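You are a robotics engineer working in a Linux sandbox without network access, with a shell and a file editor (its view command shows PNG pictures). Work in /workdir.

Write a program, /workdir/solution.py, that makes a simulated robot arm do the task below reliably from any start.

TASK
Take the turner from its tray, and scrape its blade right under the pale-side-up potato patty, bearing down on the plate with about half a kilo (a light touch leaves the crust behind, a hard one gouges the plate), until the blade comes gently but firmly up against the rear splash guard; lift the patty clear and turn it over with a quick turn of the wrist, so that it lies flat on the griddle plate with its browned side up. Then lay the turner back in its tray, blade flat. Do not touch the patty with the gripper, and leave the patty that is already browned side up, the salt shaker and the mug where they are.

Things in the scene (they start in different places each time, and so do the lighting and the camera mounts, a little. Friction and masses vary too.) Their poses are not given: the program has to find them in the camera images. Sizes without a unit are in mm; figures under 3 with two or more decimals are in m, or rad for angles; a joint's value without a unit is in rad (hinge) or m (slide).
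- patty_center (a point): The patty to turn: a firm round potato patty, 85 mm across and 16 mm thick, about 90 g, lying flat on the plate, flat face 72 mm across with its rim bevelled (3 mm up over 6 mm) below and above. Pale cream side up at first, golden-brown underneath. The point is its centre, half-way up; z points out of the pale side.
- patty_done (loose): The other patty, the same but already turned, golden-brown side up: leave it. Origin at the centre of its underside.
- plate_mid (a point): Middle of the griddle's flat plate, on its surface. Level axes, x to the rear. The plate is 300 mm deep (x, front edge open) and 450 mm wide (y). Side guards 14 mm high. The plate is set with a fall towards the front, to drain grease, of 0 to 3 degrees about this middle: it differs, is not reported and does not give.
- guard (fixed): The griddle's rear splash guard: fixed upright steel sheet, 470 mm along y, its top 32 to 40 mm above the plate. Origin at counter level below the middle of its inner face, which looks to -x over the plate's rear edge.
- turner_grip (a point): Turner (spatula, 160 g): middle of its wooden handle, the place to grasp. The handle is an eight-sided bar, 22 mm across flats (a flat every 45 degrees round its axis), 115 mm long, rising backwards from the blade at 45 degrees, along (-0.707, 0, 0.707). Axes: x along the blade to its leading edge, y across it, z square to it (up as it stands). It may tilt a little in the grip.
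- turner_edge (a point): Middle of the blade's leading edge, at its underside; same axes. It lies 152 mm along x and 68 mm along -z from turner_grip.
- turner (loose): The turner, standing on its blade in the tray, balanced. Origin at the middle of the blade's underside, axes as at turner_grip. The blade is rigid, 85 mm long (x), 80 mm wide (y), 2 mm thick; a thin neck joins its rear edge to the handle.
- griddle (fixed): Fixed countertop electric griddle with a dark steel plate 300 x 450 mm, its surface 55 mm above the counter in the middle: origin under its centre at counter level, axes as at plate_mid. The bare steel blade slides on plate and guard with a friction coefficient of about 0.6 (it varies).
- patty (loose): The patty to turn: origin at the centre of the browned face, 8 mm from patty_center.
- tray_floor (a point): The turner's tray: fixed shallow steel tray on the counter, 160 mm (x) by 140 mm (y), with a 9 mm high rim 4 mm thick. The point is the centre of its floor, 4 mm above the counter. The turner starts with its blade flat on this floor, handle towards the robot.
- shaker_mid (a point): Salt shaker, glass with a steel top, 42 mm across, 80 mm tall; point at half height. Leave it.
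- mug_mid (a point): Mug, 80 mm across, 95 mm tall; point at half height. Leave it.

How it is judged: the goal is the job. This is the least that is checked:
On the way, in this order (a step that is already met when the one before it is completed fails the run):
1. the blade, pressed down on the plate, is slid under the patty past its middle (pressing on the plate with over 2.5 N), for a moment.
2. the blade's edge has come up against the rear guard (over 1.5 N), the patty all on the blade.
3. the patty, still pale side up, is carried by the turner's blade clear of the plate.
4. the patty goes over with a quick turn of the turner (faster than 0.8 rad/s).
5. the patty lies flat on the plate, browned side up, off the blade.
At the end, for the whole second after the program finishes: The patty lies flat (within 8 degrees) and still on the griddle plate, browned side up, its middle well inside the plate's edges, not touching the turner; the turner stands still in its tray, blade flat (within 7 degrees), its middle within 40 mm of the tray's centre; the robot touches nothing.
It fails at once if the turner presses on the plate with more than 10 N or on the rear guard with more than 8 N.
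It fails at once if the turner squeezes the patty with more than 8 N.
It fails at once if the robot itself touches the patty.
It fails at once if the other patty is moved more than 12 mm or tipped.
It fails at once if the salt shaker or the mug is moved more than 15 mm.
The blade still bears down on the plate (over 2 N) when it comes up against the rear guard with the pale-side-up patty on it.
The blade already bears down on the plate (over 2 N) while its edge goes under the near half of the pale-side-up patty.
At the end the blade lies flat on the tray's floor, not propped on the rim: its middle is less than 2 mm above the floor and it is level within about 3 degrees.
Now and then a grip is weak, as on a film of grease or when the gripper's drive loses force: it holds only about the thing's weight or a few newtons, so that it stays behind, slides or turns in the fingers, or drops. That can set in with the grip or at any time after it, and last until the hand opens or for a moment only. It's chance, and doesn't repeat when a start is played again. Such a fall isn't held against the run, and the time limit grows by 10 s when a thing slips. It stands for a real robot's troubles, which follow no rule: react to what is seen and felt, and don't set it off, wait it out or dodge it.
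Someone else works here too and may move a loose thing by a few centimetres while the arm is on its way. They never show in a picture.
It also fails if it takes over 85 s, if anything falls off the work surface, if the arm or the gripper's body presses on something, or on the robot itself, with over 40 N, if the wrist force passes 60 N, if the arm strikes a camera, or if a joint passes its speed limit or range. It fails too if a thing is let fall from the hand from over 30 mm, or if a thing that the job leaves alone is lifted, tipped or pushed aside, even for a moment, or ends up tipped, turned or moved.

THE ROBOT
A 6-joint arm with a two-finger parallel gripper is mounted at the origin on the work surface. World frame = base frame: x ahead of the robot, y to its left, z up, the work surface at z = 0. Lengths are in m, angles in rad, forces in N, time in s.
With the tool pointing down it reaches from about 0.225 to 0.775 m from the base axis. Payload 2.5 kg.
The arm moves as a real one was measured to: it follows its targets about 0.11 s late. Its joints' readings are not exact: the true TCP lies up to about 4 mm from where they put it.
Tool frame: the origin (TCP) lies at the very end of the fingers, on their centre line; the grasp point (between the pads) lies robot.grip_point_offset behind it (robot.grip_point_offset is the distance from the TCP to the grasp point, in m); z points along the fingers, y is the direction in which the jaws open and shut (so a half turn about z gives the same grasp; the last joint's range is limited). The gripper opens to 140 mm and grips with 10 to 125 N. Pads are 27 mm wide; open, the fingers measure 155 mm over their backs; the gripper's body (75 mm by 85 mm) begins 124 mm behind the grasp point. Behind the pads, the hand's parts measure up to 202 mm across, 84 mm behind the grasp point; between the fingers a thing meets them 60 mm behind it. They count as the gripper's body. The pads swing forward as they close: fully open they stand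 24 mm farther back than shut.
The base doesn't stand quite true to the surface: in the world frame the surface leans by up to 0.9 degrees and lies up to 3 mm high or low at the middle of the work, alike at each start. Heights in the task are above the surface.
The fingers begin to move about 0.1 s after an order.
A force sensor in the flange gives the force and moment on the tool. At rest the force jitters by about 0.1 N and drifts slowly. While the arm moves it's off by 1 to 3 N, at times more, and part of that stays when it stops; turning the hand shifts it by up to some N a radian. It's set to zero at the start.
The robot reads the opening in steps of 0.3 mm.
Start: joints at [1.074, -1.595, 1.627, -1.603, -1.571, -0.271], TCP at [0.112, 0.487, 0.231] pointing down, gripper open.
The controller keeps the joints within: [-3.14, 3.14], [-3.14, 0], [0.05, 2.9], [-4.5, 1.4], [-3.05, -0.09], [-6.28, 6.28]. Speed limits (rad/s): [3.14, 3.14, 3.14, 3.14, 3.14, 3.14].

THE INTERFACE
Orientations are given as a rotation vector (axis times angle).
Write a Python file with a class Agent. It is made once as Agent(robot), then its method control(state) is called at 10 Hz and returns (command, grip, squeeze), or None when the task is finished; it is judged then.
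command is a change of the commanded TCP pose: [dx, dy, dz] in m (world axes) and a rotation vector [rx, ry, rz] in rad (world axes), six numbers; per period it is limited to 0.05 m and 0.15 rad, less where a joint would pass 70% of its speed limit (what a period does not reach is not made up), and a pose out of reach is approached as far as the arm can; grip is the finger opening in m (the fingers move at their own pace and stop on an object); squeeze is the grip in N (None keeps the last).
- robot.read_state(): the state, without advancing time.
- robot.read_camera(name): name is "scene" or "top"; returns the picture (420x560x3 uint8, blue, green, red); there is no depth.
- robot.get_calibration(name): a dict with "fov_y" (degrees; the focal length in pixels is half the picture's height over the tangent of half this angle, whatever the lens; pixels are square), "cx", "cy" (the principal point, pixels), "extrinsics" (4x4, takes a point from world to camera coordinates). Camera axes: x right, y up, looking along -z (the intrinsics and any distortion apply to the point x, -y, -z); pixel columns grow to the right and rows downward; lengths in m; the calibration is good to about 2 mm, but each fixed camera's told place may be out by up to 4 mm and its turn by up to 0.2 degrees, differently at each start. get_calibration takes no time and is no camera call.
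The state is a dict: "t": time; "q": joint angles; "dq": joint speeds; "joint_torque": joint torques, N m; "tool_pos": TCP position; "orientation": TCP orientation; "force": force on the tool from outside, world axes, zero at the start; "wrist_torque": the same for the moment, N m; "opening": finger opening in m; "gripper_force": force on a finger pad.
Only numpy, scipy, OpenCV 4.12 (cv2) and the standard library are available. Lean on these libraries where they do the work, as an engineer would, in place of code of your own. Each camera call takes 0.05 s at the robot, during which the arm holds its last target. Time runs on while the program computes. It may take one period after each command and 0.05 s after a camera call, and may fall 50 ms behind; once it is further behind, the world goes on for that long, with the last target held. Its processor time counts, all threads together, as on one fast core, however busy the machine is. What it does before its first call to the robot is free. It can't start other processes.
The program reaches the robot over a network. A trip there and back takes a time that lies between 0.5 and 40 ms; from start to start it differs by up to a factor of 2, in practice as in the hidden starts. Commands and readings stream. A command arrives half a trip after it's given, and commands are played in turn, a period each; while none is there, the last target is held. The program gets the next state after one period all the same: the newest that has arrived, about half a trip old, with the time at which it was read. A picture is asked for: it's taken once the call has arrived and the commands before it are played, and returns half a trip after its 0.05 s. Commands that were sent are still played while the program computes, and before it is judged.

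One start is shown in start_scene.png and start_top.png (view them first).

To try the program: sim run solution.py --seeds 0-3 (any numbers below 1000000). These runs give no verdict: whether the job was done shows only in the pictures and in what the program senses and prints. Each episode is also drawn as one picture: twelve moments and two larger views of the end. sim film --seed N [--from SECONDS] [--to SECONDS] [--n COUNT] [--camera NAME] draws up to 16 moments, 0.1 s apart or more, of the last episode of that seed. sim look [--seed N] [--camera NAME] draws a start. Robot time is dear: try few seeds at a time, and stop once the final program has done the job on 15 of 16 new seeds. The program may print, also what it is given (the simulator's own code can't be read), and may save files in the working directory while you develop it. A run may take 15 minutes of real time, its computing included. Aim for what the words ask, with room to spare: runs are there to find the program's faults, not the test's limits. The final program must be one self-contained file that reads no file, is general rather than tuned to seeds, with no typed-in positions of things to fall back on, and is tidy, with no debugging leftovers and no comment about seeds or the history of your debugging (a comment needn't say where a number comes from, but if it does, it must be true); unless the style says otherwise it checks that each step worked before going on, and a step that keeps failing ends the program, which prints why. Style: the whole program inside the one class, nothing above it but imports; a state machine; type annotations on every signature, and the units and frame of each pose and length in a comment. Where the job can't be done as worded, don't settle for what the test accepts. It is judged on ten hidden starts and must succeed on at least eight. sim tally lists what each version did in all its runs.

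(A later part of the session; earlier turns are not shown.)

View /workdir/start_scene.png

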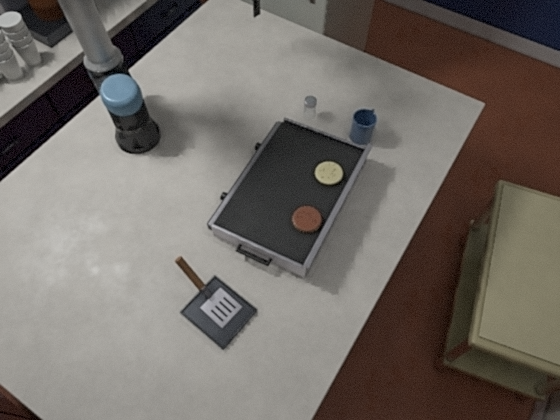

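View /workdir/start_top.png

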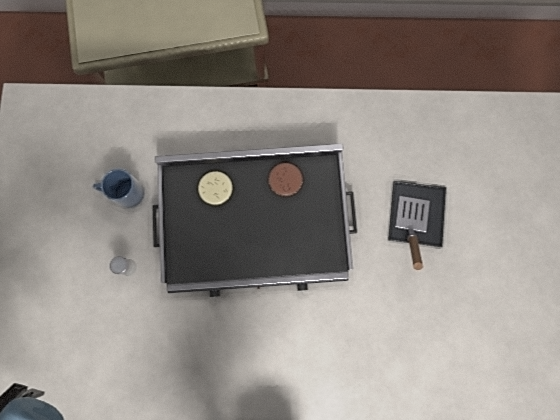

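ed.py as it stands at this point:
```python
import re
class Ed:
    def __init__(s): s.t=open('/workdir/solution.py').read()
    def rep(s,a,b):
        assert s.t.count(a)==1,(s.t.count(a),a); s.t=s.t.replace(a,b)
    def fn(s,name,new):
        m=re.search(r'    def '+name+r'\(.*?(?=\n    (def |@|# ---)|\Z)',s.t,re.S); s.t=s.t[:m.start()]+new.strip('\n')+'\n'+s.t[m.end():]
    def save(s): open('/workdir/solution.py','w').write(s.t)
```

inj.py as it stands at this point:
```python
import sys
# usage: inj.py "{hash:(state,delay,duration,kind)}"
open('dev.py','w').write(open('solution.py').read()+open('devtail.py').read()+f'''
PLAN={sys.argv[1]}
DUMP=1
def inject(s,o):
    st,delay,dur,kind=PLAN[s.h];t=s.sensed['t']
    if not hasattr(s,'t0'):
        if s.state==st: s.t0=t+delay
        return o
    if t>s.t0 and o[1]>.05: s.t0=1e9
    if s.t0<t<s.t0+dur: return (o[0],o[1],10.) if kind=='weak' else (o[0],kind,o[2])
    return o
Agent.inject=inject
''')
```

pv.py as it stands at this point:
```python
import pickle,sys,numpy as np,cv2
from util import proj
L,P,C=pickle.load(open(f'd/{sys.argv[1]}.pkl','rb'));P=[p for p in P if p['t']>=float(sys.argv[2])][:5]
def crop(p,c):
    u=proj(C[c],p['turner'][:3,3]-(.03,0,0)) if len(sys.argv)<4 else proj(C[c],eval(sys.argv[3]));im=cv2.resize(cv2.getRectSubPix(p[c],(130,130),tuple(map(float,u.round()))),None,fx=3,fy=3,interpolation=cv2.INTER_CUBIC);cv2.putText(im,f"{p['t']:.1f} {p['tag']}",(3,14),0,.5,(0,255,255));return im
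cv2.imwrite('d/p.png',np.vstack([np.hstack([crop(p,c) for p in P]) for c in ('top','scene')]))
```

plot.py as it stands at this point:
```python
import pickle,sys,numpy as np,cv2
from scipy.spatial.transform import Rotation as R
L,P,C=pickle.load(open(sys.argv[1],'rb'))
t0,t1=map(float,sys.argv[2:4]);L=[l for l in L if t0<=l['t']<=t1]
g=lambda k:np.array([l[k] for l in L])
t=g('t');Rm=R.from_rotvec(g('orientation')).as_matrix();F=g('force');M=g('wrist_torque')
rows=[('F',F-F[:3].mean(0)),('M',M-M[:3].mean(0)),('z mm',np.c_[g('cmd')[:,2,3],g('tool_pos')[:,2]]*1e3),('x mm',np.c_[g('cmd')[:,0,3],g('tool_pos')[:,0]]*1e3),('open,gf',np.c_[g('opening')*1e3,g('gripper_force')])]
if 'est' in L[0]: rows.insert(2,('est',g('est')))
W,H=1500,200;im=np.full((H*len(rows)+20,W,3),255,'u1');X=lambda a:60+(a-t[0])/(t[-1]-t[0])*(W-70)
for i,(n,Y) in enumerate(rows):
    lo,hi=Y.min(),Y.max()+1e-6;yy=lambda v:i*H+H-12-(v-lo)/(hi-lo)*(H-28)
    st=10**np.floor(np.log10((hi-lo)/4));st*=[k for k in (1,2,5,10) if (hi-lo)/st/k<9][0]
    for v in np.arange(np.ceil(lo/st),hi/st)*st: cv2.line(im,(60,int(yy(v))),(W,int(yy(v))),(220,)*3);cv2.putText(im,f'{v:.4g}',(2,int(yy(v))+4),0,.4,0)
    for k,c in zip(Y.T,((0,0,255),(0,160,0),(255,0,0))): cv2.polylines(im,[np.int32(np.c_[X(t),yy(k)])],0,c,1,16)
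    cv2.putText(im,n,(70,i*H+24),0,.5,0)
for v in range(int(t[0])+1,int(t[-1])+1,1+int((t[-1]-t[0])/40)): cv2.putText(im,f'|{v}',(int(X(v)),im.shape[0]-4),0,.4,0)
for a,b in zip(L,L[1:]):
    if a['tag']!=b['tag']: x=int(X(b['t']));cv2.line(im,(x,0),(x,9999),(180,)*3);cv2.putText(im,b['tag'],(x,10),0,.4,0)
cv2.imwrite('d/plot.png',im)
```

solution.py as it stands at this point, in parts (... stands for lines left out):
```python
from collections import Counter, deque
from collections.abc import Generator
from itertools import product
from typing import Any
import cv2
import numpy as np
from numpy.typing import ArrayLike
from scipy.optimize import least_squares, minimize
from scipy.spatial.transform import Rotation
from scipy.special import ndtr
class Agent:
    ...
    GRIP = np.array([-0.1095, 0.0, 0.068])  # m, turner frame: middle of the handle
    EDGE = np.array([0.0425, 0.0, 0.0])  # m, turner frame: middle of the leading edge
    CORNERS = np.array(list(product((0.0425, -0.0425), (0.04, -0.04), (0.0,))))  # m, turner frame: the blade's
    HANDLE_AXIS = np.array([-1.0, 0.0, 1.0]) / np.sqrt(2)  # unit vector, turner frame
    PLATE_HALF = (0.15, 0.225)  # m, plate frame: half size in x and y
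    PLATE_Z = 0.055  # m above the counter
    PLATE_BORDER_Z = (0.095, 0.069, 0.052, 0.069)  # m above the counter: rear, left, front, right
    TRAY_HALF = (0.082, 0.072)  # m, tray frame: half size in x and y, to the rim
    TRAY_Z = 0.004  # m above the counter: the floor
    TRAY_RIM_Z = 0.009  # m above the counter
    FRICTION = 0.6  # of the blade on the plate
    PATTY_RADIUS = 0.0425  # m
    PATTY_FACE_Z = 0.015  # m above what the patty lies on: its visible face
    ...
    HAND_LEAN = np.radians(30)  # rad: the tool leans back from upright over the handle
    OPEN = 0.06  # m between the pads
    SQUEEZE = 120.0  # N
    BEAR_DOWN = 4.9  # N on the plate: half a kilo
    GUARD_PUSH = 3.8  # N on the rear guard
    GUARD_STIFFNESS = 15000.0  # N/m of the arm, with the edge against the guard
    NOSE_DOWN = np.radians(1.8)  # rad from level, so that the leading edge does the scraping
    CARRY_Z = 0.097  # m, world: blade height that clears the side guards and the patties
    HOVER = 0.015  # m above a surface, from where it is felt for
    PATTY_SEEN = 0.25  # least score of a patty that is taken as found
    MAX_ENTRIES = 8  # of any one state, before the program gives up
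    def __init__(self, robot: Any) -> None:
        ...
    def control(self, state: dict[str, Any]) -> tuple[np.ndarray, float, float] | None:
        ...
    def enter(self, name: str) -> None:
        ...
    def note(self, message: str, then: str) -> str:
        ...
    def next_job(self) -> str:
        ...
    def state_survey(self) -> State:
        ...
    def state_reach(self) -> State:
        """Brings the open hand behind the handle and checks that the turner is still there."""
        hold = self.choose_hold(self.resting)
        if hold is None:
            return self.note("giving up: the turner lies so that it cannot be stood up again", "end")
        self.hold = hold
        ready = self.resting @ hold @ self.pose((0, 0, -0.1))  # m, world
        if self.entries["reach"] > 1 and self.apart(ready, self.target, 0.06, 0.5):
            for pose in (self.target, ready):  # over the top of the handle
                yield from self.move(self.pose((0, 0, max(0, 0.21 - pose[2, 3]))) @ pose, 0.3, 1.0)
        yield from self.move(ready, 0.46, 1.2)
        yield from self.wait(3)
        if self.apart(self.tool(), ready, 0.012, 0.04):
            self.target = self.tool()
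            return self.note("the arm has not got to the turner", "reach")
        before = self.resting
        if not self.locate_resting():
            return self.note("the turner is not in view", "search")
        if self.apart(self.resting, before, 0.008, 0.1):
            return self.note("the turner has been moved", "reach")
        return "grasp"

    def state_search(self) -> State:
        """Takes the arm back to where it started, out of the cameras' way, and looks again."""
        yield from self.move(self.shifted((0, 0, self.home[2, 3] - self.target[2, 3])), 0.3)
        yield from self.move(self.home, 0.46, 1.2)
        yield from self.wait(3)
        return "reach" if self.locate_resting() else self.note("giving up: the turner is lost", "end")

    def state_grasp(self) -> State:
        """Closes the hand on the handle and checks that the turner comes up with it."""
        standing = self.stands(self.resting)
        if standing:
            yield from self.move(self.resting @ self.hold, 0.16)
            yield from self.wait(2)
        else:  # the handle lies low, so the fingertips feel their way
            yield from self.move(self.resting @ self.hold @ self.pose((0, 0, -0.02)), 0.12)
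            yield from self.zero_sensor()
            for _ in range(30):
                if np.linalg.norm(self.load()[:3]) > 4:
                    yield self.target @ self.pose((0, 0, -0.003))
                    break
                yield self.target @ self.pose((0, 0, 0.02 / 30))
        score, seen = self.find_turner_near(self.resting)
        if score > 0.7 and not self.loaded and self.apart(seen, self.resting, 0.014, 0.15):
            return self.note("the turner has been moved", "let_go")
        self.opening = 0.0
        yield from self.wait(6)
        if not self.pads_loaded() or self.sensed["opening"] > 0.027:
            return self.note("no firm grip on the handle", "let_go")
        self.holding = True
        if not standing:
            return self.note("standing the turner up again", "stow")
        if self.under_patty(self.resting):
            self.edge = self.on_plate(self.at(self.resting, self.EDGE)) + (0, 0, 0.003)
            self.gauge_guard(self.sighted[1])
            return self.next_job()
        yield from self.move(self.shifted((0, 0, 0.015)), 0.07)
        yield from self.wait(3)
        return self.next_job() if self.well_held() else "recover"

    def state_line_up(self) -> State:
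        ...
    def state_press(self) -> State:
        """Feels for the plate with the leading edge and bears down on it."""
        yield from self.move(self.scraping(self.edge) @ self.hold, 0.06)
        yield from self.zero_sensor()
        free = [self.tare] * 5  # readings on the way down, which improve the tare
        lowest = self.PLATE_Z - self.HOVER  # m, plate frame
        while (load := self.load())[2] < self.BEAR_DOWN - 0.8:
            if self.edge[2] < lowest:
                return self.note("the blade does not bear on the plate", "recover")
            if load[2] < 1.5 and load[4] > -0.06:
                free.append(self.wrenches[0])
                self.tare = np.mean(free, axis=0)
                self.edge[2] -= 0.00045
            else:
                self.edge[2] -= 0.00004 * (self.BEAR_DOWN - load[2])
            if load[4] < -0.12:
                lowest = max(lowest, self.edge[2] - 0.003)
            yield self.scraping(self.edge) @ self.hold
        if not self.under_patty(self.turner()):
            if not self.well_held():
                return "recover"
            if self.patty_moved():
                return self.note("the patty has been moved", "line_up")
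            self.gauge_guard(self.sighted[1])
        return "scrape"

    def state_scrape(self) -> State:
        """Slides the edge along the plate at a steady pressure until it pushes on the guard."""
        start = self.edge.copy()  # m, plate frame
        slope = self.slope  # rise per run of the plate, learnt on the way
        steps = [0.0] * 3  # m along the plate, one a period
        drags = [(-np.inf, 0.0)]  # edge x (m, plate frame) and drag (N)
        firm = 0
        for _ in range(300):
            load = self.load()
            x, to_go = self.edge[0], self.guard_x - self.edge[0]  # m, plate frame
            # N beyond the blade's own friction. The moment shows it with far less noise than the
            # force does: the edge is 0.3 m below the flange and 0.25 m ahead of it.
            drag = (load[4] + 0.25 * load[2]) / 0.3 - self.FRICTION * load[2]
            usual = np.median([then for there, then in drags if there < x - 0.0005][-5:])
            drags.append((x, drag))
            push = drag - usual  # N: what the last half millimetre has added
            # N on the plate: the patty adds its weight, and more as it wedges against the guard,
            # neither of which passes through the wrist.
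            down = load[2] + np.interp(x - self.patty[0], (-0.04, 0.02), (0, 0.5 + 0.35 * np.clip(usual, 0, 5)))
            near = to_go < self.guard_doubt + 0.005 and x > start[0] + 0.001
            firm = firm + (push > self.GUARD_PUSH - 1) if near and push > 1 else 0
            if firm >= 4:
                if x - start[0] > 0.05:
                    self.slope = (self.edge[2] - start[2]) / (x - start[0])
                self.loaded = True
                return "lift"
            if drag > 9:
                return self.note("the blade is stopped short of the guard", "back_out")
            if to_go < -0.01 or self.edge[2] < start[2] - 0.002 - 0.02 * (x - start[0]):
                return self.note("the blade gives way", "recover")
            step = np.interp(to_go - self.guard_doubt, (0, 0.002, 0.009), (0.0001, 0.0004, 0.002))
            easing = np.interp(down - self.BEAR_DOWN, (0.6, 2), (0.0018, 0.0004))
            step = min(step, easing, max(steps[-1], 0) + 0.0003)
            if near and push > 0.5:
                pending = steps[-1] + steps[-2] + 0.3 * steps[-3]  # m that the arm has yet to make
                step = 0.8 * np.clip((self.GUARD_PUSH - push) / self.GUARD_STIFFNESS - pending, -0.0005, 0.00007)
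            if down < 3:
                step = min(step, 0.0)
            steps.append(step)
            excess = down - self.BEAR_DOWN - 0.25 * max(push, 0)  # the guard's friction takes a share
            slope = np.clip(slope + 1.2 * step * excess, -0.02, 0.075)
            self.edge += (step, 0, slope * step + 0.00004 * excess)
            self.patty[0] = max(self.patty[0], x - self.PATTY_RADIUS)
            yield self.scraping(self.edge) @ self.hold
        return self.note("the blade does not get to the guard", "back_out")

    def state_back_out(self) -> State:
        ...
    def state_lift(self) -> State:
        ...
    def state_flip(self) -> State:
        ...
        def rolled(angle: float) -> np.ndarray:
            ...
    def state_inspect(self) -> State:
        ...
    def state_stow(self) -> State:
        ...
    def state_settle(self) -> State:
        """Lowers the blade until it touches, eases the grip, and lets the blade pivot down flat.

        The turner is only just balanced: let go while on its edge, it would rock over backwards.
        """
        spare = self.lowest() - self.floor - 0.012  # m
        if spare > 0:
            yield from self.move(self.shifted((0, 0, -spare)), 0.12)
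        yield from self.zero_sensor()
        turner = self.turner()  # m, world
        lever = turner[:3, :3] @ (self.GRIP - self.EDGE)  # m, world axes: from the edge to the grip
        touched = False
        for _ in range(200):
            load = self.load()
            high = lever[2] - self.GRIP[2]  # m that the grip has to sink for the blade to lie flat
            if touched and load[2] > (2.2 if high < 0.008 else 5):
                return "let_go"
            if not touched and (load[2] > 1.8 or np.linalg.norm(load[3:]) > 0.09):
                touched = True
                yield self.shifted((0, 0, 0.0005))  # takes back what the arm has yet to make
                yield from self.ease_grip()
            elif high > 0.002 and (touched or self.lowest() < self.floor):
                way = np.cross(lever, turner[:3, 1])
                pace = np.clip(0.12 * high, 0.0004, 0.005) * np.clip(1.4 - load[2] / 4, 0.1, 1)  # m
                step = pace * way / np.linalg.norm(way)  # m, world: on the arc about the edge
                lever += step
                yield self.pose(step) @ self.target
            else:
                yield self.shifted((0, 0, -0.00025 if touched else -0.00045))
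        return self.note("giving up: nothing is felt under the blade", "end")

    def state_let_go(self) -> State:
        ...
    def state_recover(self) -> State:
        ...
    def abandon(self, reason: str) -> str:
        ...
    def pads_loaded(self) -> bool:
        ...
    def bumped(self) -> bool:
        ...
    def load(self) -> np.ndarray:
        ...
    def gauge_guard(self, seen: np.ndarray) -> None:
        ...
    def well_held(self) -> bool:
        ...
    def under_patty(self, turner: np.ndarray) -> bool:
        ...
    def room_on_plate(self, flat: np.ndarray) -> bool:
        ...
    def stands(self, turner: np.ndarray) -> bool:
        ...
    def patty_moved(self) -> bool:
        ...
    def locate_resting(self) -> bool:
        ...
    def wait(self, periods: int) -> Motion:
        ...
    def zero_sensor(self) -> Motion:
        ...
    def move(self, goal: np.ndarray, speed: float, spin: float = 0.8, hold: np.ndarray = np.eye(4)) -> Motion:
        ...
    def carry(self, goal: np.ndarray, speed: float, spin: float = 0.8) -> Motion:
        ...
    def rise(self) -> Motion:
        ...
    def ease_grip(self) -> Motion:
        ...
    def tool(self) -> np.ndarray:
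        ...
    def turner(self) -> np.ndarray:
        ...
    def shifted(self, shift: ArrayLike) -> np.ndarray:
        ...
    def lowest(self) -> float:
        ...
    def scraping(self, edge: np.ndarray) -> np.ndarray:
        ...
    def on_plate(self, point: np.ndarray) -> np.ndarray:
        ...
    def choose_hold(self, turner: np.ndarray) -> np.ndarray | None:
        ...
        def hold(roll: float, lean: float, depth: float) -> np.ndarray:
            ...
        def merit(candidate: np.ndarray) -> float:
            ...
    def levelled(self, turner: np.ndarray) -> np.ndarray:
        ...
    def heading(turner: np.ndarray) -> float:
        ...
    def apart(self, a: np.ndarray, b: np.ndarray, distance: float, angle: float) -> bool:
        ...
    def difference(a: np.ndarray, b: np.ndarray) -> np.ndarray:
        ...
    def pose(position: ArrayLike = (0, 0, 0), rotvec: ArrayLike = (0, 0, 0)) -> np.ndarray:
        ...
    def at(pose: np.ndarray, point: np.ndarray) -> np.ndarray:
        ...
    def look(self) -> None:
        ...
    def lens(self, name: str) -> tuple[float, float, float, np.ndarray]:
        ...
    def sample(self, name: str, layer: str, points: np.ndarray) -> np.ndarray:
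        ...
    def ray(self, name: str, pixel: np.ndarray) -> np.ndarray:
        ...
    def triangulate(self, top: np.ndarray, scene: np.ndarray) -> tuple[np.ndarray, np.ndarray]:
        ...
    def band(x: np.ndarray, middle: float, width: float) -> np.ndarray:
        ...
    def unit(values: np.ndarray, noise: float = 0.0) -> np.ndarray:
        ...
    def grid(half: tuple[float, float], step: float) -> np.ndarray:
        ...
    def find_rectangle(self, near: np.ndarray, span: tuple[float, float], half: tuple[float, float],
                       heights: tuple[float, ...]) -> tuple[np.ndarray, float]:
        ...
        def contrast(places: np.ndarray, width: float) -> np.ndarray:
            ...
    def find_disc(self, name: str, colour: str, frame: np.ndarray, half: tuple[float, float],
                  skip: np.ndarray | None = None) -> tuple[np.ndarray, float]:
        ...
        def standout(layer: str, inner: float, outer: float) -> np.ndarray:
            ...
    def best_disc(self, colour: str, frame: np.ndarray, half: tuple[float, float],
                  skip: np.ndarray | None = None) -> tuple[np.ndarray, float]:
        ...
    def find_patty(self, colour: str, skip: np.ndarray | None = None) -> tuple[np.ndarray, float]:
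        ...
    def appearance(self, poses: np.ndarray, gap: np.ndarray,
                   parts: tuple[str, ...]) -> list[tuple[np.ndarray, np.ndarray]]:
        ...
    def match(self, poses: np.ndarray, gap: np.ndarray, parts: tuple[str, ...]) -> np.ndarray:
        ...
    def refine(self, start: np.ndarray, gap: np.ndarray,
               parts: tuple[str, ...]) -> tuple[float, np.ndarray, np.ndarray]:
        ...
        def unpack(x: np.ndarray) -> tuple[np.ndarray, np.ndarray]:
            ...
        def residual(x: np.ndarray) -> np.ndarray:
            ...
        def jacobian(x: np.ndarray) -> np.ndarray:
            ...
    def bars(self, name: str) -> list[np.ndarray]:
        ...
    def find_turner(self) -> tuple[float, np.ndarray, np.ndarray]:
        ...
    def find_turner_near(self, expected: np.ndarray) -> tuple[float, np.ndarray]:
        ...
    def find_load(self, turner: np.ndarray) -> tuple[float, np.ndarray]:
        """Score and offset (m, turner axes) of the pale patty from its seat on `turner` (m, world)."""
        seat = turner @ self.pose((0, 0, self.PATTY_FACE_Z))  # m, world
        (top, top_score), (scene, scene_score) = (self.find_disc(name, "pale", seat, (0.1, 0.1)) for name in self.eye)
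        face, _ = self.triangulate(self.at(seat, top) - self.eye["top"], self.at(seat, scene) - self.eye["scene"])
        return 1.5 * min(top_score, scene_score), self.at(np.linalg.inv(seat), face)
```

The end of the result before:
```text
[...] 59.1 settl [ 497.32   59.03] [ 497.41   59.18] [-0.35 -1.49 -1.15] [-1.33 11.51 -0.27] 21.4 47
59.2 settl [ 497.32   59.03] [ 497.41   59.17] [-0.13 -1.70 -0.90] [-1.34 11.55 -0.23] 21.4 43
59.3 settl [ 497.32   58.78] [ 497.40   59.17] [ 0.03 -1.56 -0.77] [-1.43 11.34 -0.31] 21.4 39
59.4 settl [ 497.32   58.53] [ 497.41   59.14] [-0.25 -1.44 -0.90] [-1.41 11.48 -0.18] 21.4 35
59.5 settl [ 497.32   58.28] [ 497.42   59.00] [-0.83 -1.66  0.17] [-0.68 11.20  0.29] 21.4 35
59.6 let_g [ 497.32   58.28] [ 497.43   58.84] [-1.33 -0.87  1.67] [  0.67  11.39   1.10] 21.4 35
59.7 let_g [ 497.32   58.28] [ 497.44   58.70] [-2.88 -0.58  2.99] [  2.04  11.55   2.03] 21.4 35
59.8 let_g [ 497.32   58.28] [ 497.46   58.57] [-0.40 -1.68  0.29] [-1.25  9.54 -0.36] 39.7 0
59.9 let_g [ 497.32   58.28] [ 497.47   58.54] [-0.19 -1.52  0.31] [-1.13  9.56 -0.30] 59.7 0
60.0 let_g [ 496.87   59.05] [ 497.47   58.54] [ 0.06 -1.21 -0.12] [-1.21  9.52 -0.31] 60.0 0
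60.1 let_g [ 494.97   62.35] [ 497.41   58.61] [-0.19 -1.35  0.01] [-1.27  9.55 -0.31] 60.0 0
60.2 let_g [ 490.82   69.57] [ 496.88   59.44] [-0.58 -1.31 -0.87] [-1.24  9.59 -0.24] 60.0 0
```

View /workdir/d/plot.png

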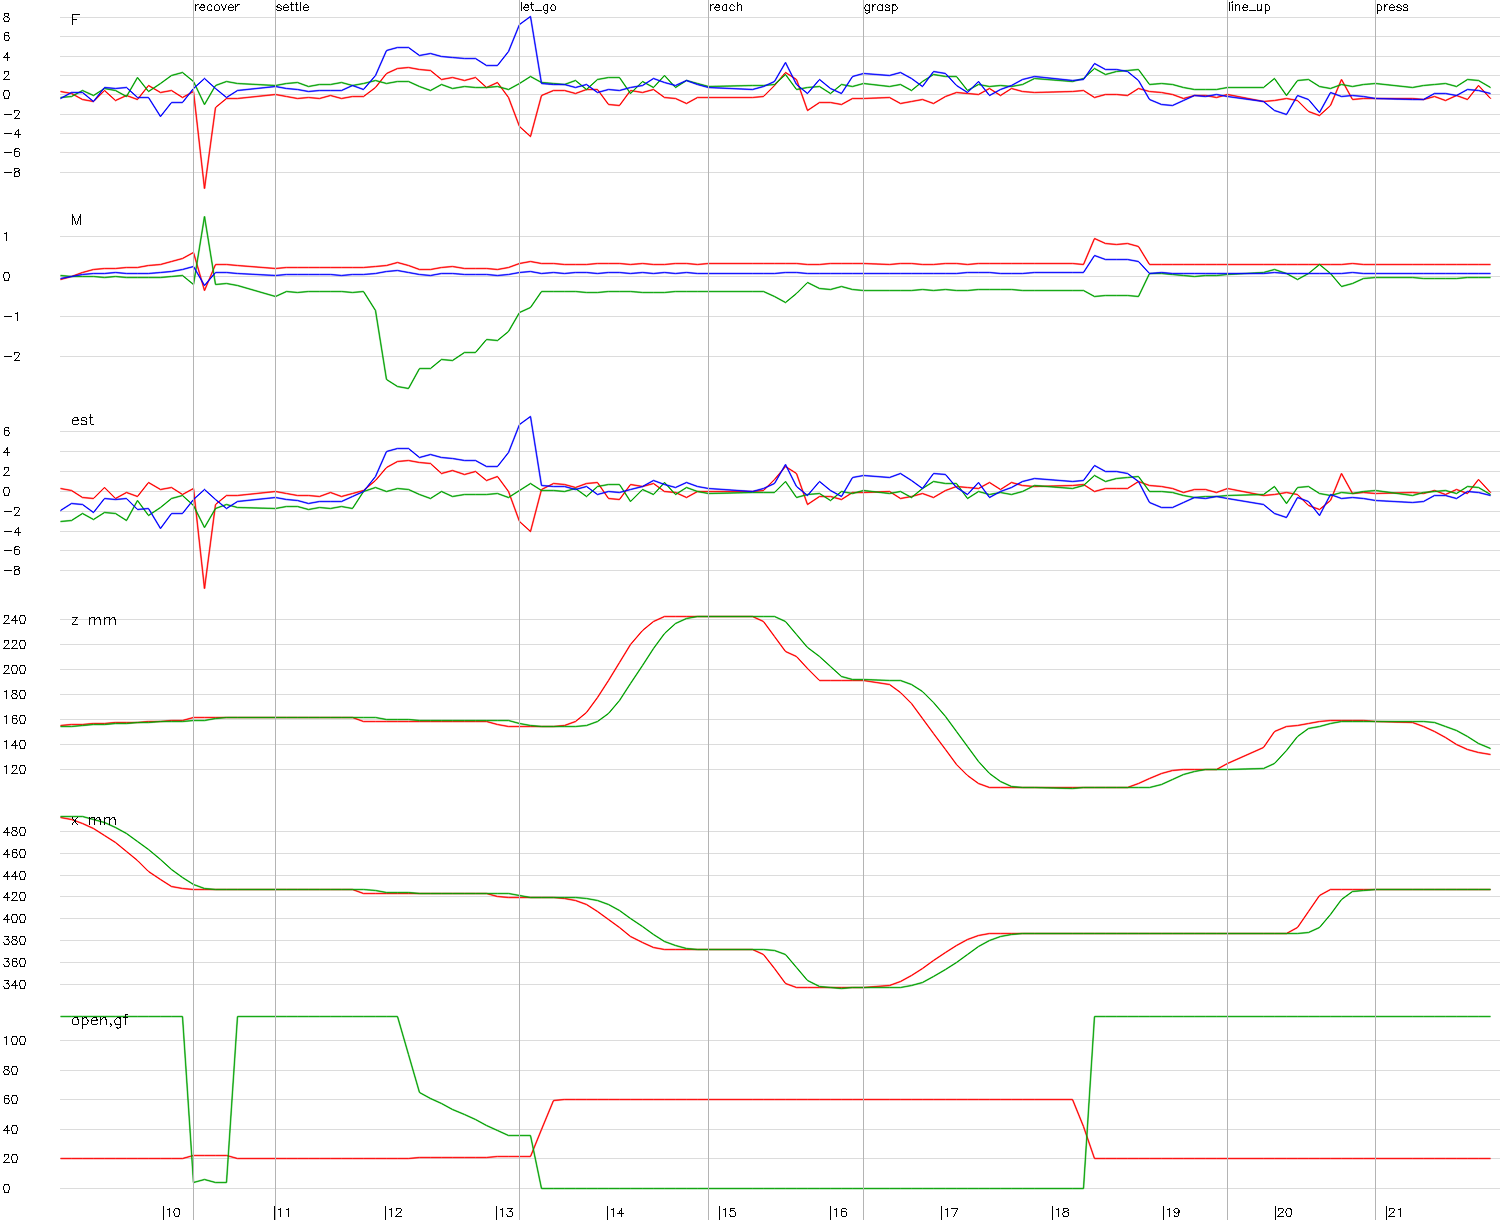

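```bash
cd /workdir; python3 - <<'E'
from ed import *
e=Ed()
e.fn('ease_grip','XX');e.rep("XX\n\n","")
e.rep("    SQUEEZE =","    EASED = 0.02175  # m between the pads: they hold the handle, but let it pivot\n    SQUEEZE =")
e.rep('''            if not touched and (load[2] > 1.8 or np.linalg.norm(load[3:]) > 0.09):
                touched = True
''','''            hanging_on_floor = high > 0.008 and self.lowest() < self.floor
            if not touched and (load[2] > 1.8 or np.linalg.norm(load[3:]) > 0.09 or hanging_on_floor):
                touched, self.holding, self.opening = True, False, self.EASED
''')
e.rep("yield from self.ease_grip()","yield from self.wait(3)")
e.rep("elif high > 0.002 and (touched or self.lowest() < self.floor):","elif touched and high > 0.002:")
e.rep('''                pace = np.clip(0.12 * high, 0.0004, 0.005) * np.clip(1.4 - load[2] / 4, 0.1, 1)  # m
''','''                pace = min(np.clip(0.12 * (high - 0.005), 0.0003, 0.005), pace + 0.0005)
                pace *= np.clip(1.5 - load[2] / 4, 0.1, 1)
''')
e.rep("        touched = False\n","        touched, pace = False, 0.0  # pace: m a period\n")
e.rep("lowest = self.PLATE_Z - self.HOVER ","lowest = self.PLATE_Z - 0.025 ")
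e.rep("there < x - 0.0005","there < x - 0.001");e.rep("last half millimetre","last millimetre")
e.rep("x > start[0] + 0.001","x > start[0] + 0.002")
e.rep("(push > self.GUARD_PUSH - 1) if near and push > 1 else 0","(push > 0.65 * self.GUARD_PUSH) if near and push > 0.5 else 0")
e.rep('''            self.gauge_guard(self.sighted[1])
            return self.next_job()''','''            self.gauge_guard(self.sighted[1])
            self.edge[0] = min(self.edge[0], self.guard_x - self.guard_doubt - 0.003)  # leaves a run-up
            return self.next_job()''')
e.rep("1.5 * min(top_score","2 * min(top_score")
e.save()
E
sed -i 's/\.0007/.0012/g' devtail.py
python3 inj.py "{'693c':('line_up',1.9,99,.0219),'1828':('scrape',3.5,99,.0219),'33eb':('flip',.8,99,.0219),'5e35':('flip',3.0,99,.0219)}"; sim run dev.py --seeds 3-6
```

```text
seed 3: ran (85.61 s, 1.71 s of it while the program computed)
  peaks (forces smoothed over 0.04 s; joint_speed as a share of its limit): {'wrist_N': 9.94, 'joint_speed': 0.57}
  printed:
      5.8 grasp 0.97 [-0.7 -0.7 -0.7] [-0.5  0.8  0.1]
      7.5 grasp 0.97 [-0.2 -0.7  0.1] [-0.5  0.7 -0. ]
      10.1 recover 0.95 [-19.   -0.8 -23.1] [-0.1 11.6  0. ]
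    12.2 s: the grip is not sound: back to the tray
      12.6 recover 0.46 [-110.2   -9.4  -44.4] [ 3.3 55.1  0.3]
    12.9 s: the grip is not sound: standing the turner down
      25.9 grasp 0.88 [-0.3 -0.1 -0.5] [ 0.9 -0.3  0.3]
    26.7 s: standing the turner up again
      29.0 recover 0.95 [ 2.  -0.9  1.3] [ 0.3 -0.3 -0.5]
    29.7 s: the grip is not sound: back to the tray
      30.1 recover 0.95 [ 0.1  0.  -0. ] [-0.3  0.1  0.1]
    30.5 s: the grip is not sound: standing the turner down
      41.4 grasp 0.97 [-0.5 -0.5 -0.4] [-0.2  0.8 -0.1]
      43.1 grasp 0.97 [-0.5 -0.7 -0.6] [-0.3  0.6  0. ]
      46.4 line_up 0.97 [-0.6  1.8 -1.6] [ 0.6 -0.3 -0.1]
      52.9 press 0.97 [ 0.6 -0.2  1.2] [-0.3 -0.4 -0. ]
      66.9 lift 1.36 [-1.3 -0.  -2. ] [-0.   1.1  0. ]
      69.1 flip 1.34 [-2.5  0.  -3.8] [ 0.  2. -0.]
      74.3 inspect 0.96 [-0.   1.1  1.9] [ 1.3 -1.4  0.1]
      76.8 stow 0.97 [ 1.1 -2.3  0.7] [-0.8 -0.2  0.3]
    84.2 s: finished
    693c survey@0.0 reach@0.1 grasp@4.2 line_up@7.5 recover@9.7 recover@12.2 settle@12.9 let_go@16.4 reach@18.1 grasp@20.8 stow@26.7 recover@28.6 recover@29.7 settle@30.5 let_go@35.9 reach@37.6 grasp@39.9 line_up@43.1 press@46.4 scrape@52.9 lift@65.2 flip@66.9 inspect@74.2 stow@74.3 settle@76.8 let_go@82.5 end@84.2
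      N 2.7..6.1 dragmax 9.3 past guard 1.2 z0 54.1 z1 58.7 patty [-29. -89.] other [89.1 88.7] tray [ 1.5 -1.3  5.5]
      wedge 2.0 max 2.1 push [2.2 3.3 1.6 1.1 1.8 2.7 2.7 2.3] Fz [4.5 5.5 5.3 4.9]
seed 4: ran (64.66 s, 0.97 s of it while the program computed)
  peaks (forces smoothed over 0.04 s; joint_speed as a share of its limit): {'wrist_N': 7.89, 'joint_speed': 0.57}
  printed:
      5.6 grasp 0.95 [-0.5  0.1  0.1] [ 0.6 -0.2  0.1]
      7.3 grasp 0.96 [-0.7  1.1 -0.1] [-0.   0.5 -0. ]
      11.2 line_up 0.93 [ 0.2 -0.1  4.6] [-0.4 -1.  -0.1]
      18.6 press 0.91 [1.2 0.2 1.4] [ 0.2 -0.2  0.2]
      22.7 recover 0.00 [-0. -0.  0.] [-0.  0.  0.]
    22.9 s: the grip is not sound: standing the turner down
      28.7 grasp 0.00 [ 0. -0.  0.] [ 0.  0. -0.]
      47.7 lift 0.99 [-3.3 -0.  -5.1] [-0.   2.7  0. ]
      49.5 flip 1.15 [-2.6 -0.  -4. ] [0.  2.1 0. ]
      54.8 inspect 0.91 [ 1.  -0.8 -0.4] [-0.  -4.2 -0.1]
      57.6 stow 0.97 [ 1.1  3.6 -5.9] [ 0.9 -1.1 -0.5]
    63.2 s: finished
    1828 survey@0.0 reach@0.1 grasp@4.0 line_up@7.3 press@11.2 scrape@18.6 recover@22.3 settle@22.9 let_go@24.9 reach@26.6 grasp@27.2 press@29.5 scrape@32.3 lift@46.0 flip@47.7 inspect@54.6 stow@54.8 settle@57.6 let_go@61.5 end@63.2
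      N 2.1..6.8 dragmax 8.1 past guard 2.0 z0 49.5 z1 62.2 patty [-35.  25.] other [ 82.4 -90.4] tray [1.5 1.2 4.2]
      wedge 2.9 max 3.7 push [1.  1.9 1.7 2.  2.4 2.5 2.4 2.6 2.8] Fz [4.8 4.9 4.8 4.8]
seed 5: ran (60.68 s, 0.87 s of it while the program computed)
  peaks (forces smoothed over 0.04 s; joint_speed as a share of its limit): {'wrist_N': 8.37, 'joint_speed': 0.56}
  printed:
      5.8 grasp 0.96 [-0.2 -1.1 -0.6] [-0.2  0.2  0.5]
      7.5 grasp 0.96 [-0.1 -1.  -0.4] [ 0.2 -0.   0.3]
      10.9 line_up 0.94 [-0.4  1.3  1.2] [ 0.8  0.8 -0. ]
      18.0 press 0.94 [ 0.7 -0.3  1.4] [0.5 0.  0.2]
      32.2 lift 1.41 [-1.9  0.  -2.9] [0.  1.5 0. ]
      33.7 recover 1.40 [-20.3  -0.  -25. ] [ 0.  14.3 -0. ]
    33.9 s: the grip is not sound: standing the turner down
      41.7 grasp 1.39 [-0.7 -0.  -1.1] [ 0.   0.6 -0. ]
      44.1 lift 1.43 [-2.2 -0.  -3.4] [-0.   1.8 -0. ]
      45.3 flip 1.39 [-1.9  0.  -3. ] [ 0.   1.6 -0. ]
      50.6 inspect 0.95 [ 0.8 -2.1 -1.9] [ 0.6 -2.2 -0.6]
      53.3 stow 0.96 [ 0.7 -0.1 -2.2] [ 0.5 -0.2 -0.4]
    59.2 s: finished
    33eb survey@0.0 reach@0.1 grasp@4.2 line_up@7.5 press@10.9 scrape@18.0 lift@30.5 flip@32.2 recover@33.3 settle@33.9 let_go@37.8 reach@39.5 grasp@40.1 lift@42.4 flip@44.1 inspect@50.5 stow@50.6 settle@53.3 let_go@57.5 end@59.2
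      N 3.5..5.9 dragmax 8.0 past guard 1.4 z0 51.8 z1 55.1 patty [-25. -93.] other [ 73.  114.4] tray [ 1.1 -2.2  5.9]
      wedge 1.0 max 1.3 push [1.2 2.5 1.7 1.6 2.4 2.8 2.3 2.2 2.8 3.1 2.5 2.4] Fz [5.6 5.9 5.3 5. ]
seed 6: stopped at 53.54 s: the arm or the gripper's body pressed on something with over 40 N (53.54 s, 1.27 s of it while the program computed)
  peaks (forces smoothed over 0.04 s; joint_speed as a share of its limit): {'wrist_N': 9.49, 'joint_speed': 0.55}
  printed:
      5.5 grasp 0.95 [-1.  -0.3 -0.6] [-0.   0.7  0. ]
      7.2 grasp 0.95 [-0.5  0.8 -0.4] [ 0.2 -0.   0. ]
      10.4 line_up 0.96 [-0.8  1.5 -0.5] [0.8 0.4 0.1]
      17.0 press 0.95 [ 0.9 -0.4  1.3] [-0.3  0.7  0.4]
      31.6 lift 0.96 [-2.2  0.  -3.4] [-0.   1.8  0. ]
      33.6 flip 1.04 [-0.9  0.  -1.4] [-0.   0.7 -0. ]
      38.9 inspect 0.14 [-150.8   13.3  -48.9] [ 4.4 68.   0.6]
      39.6 recover 0.15 [-151.3   11.1  -49.4] [ 0.2 72.9 -1.9]
    39.9 s: the grip is not sound: standing the turner down
    44.9 s: the turner is not in view
seed 3 drawn, picture: /workdir/pics/film_32_3.png
seed 4 drawn, picture: /workdir/pics/film_32_4.png
seed 5 drawn, picture: /workdir/pics/film_32_5.png
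seed 6 drawn, picture: /workdir/pics/film_32_6.png
4 run
```

```bash
cd /workdir; python3 pv.py 693c 10 "[.53,-.27,.04]"; cp d/p.png d/p1.png; python3 pv.py 5e35 33; python3 -c "
import cv2,numpy as np
a,b=cv2.imread('d/p1.png'),cv2.imread('d/p.png');c=np.zeros_like(a);c[:,:b.shape[1]]=b;cv2.imwrite('d/p.png',np.vstack([a,c]))"; python3 plot.py d/693c.pkl 9 38
```

View /workdir/pics/film_32_6.png

View /workdir/d/p.png

View /workdir/d/plot.png

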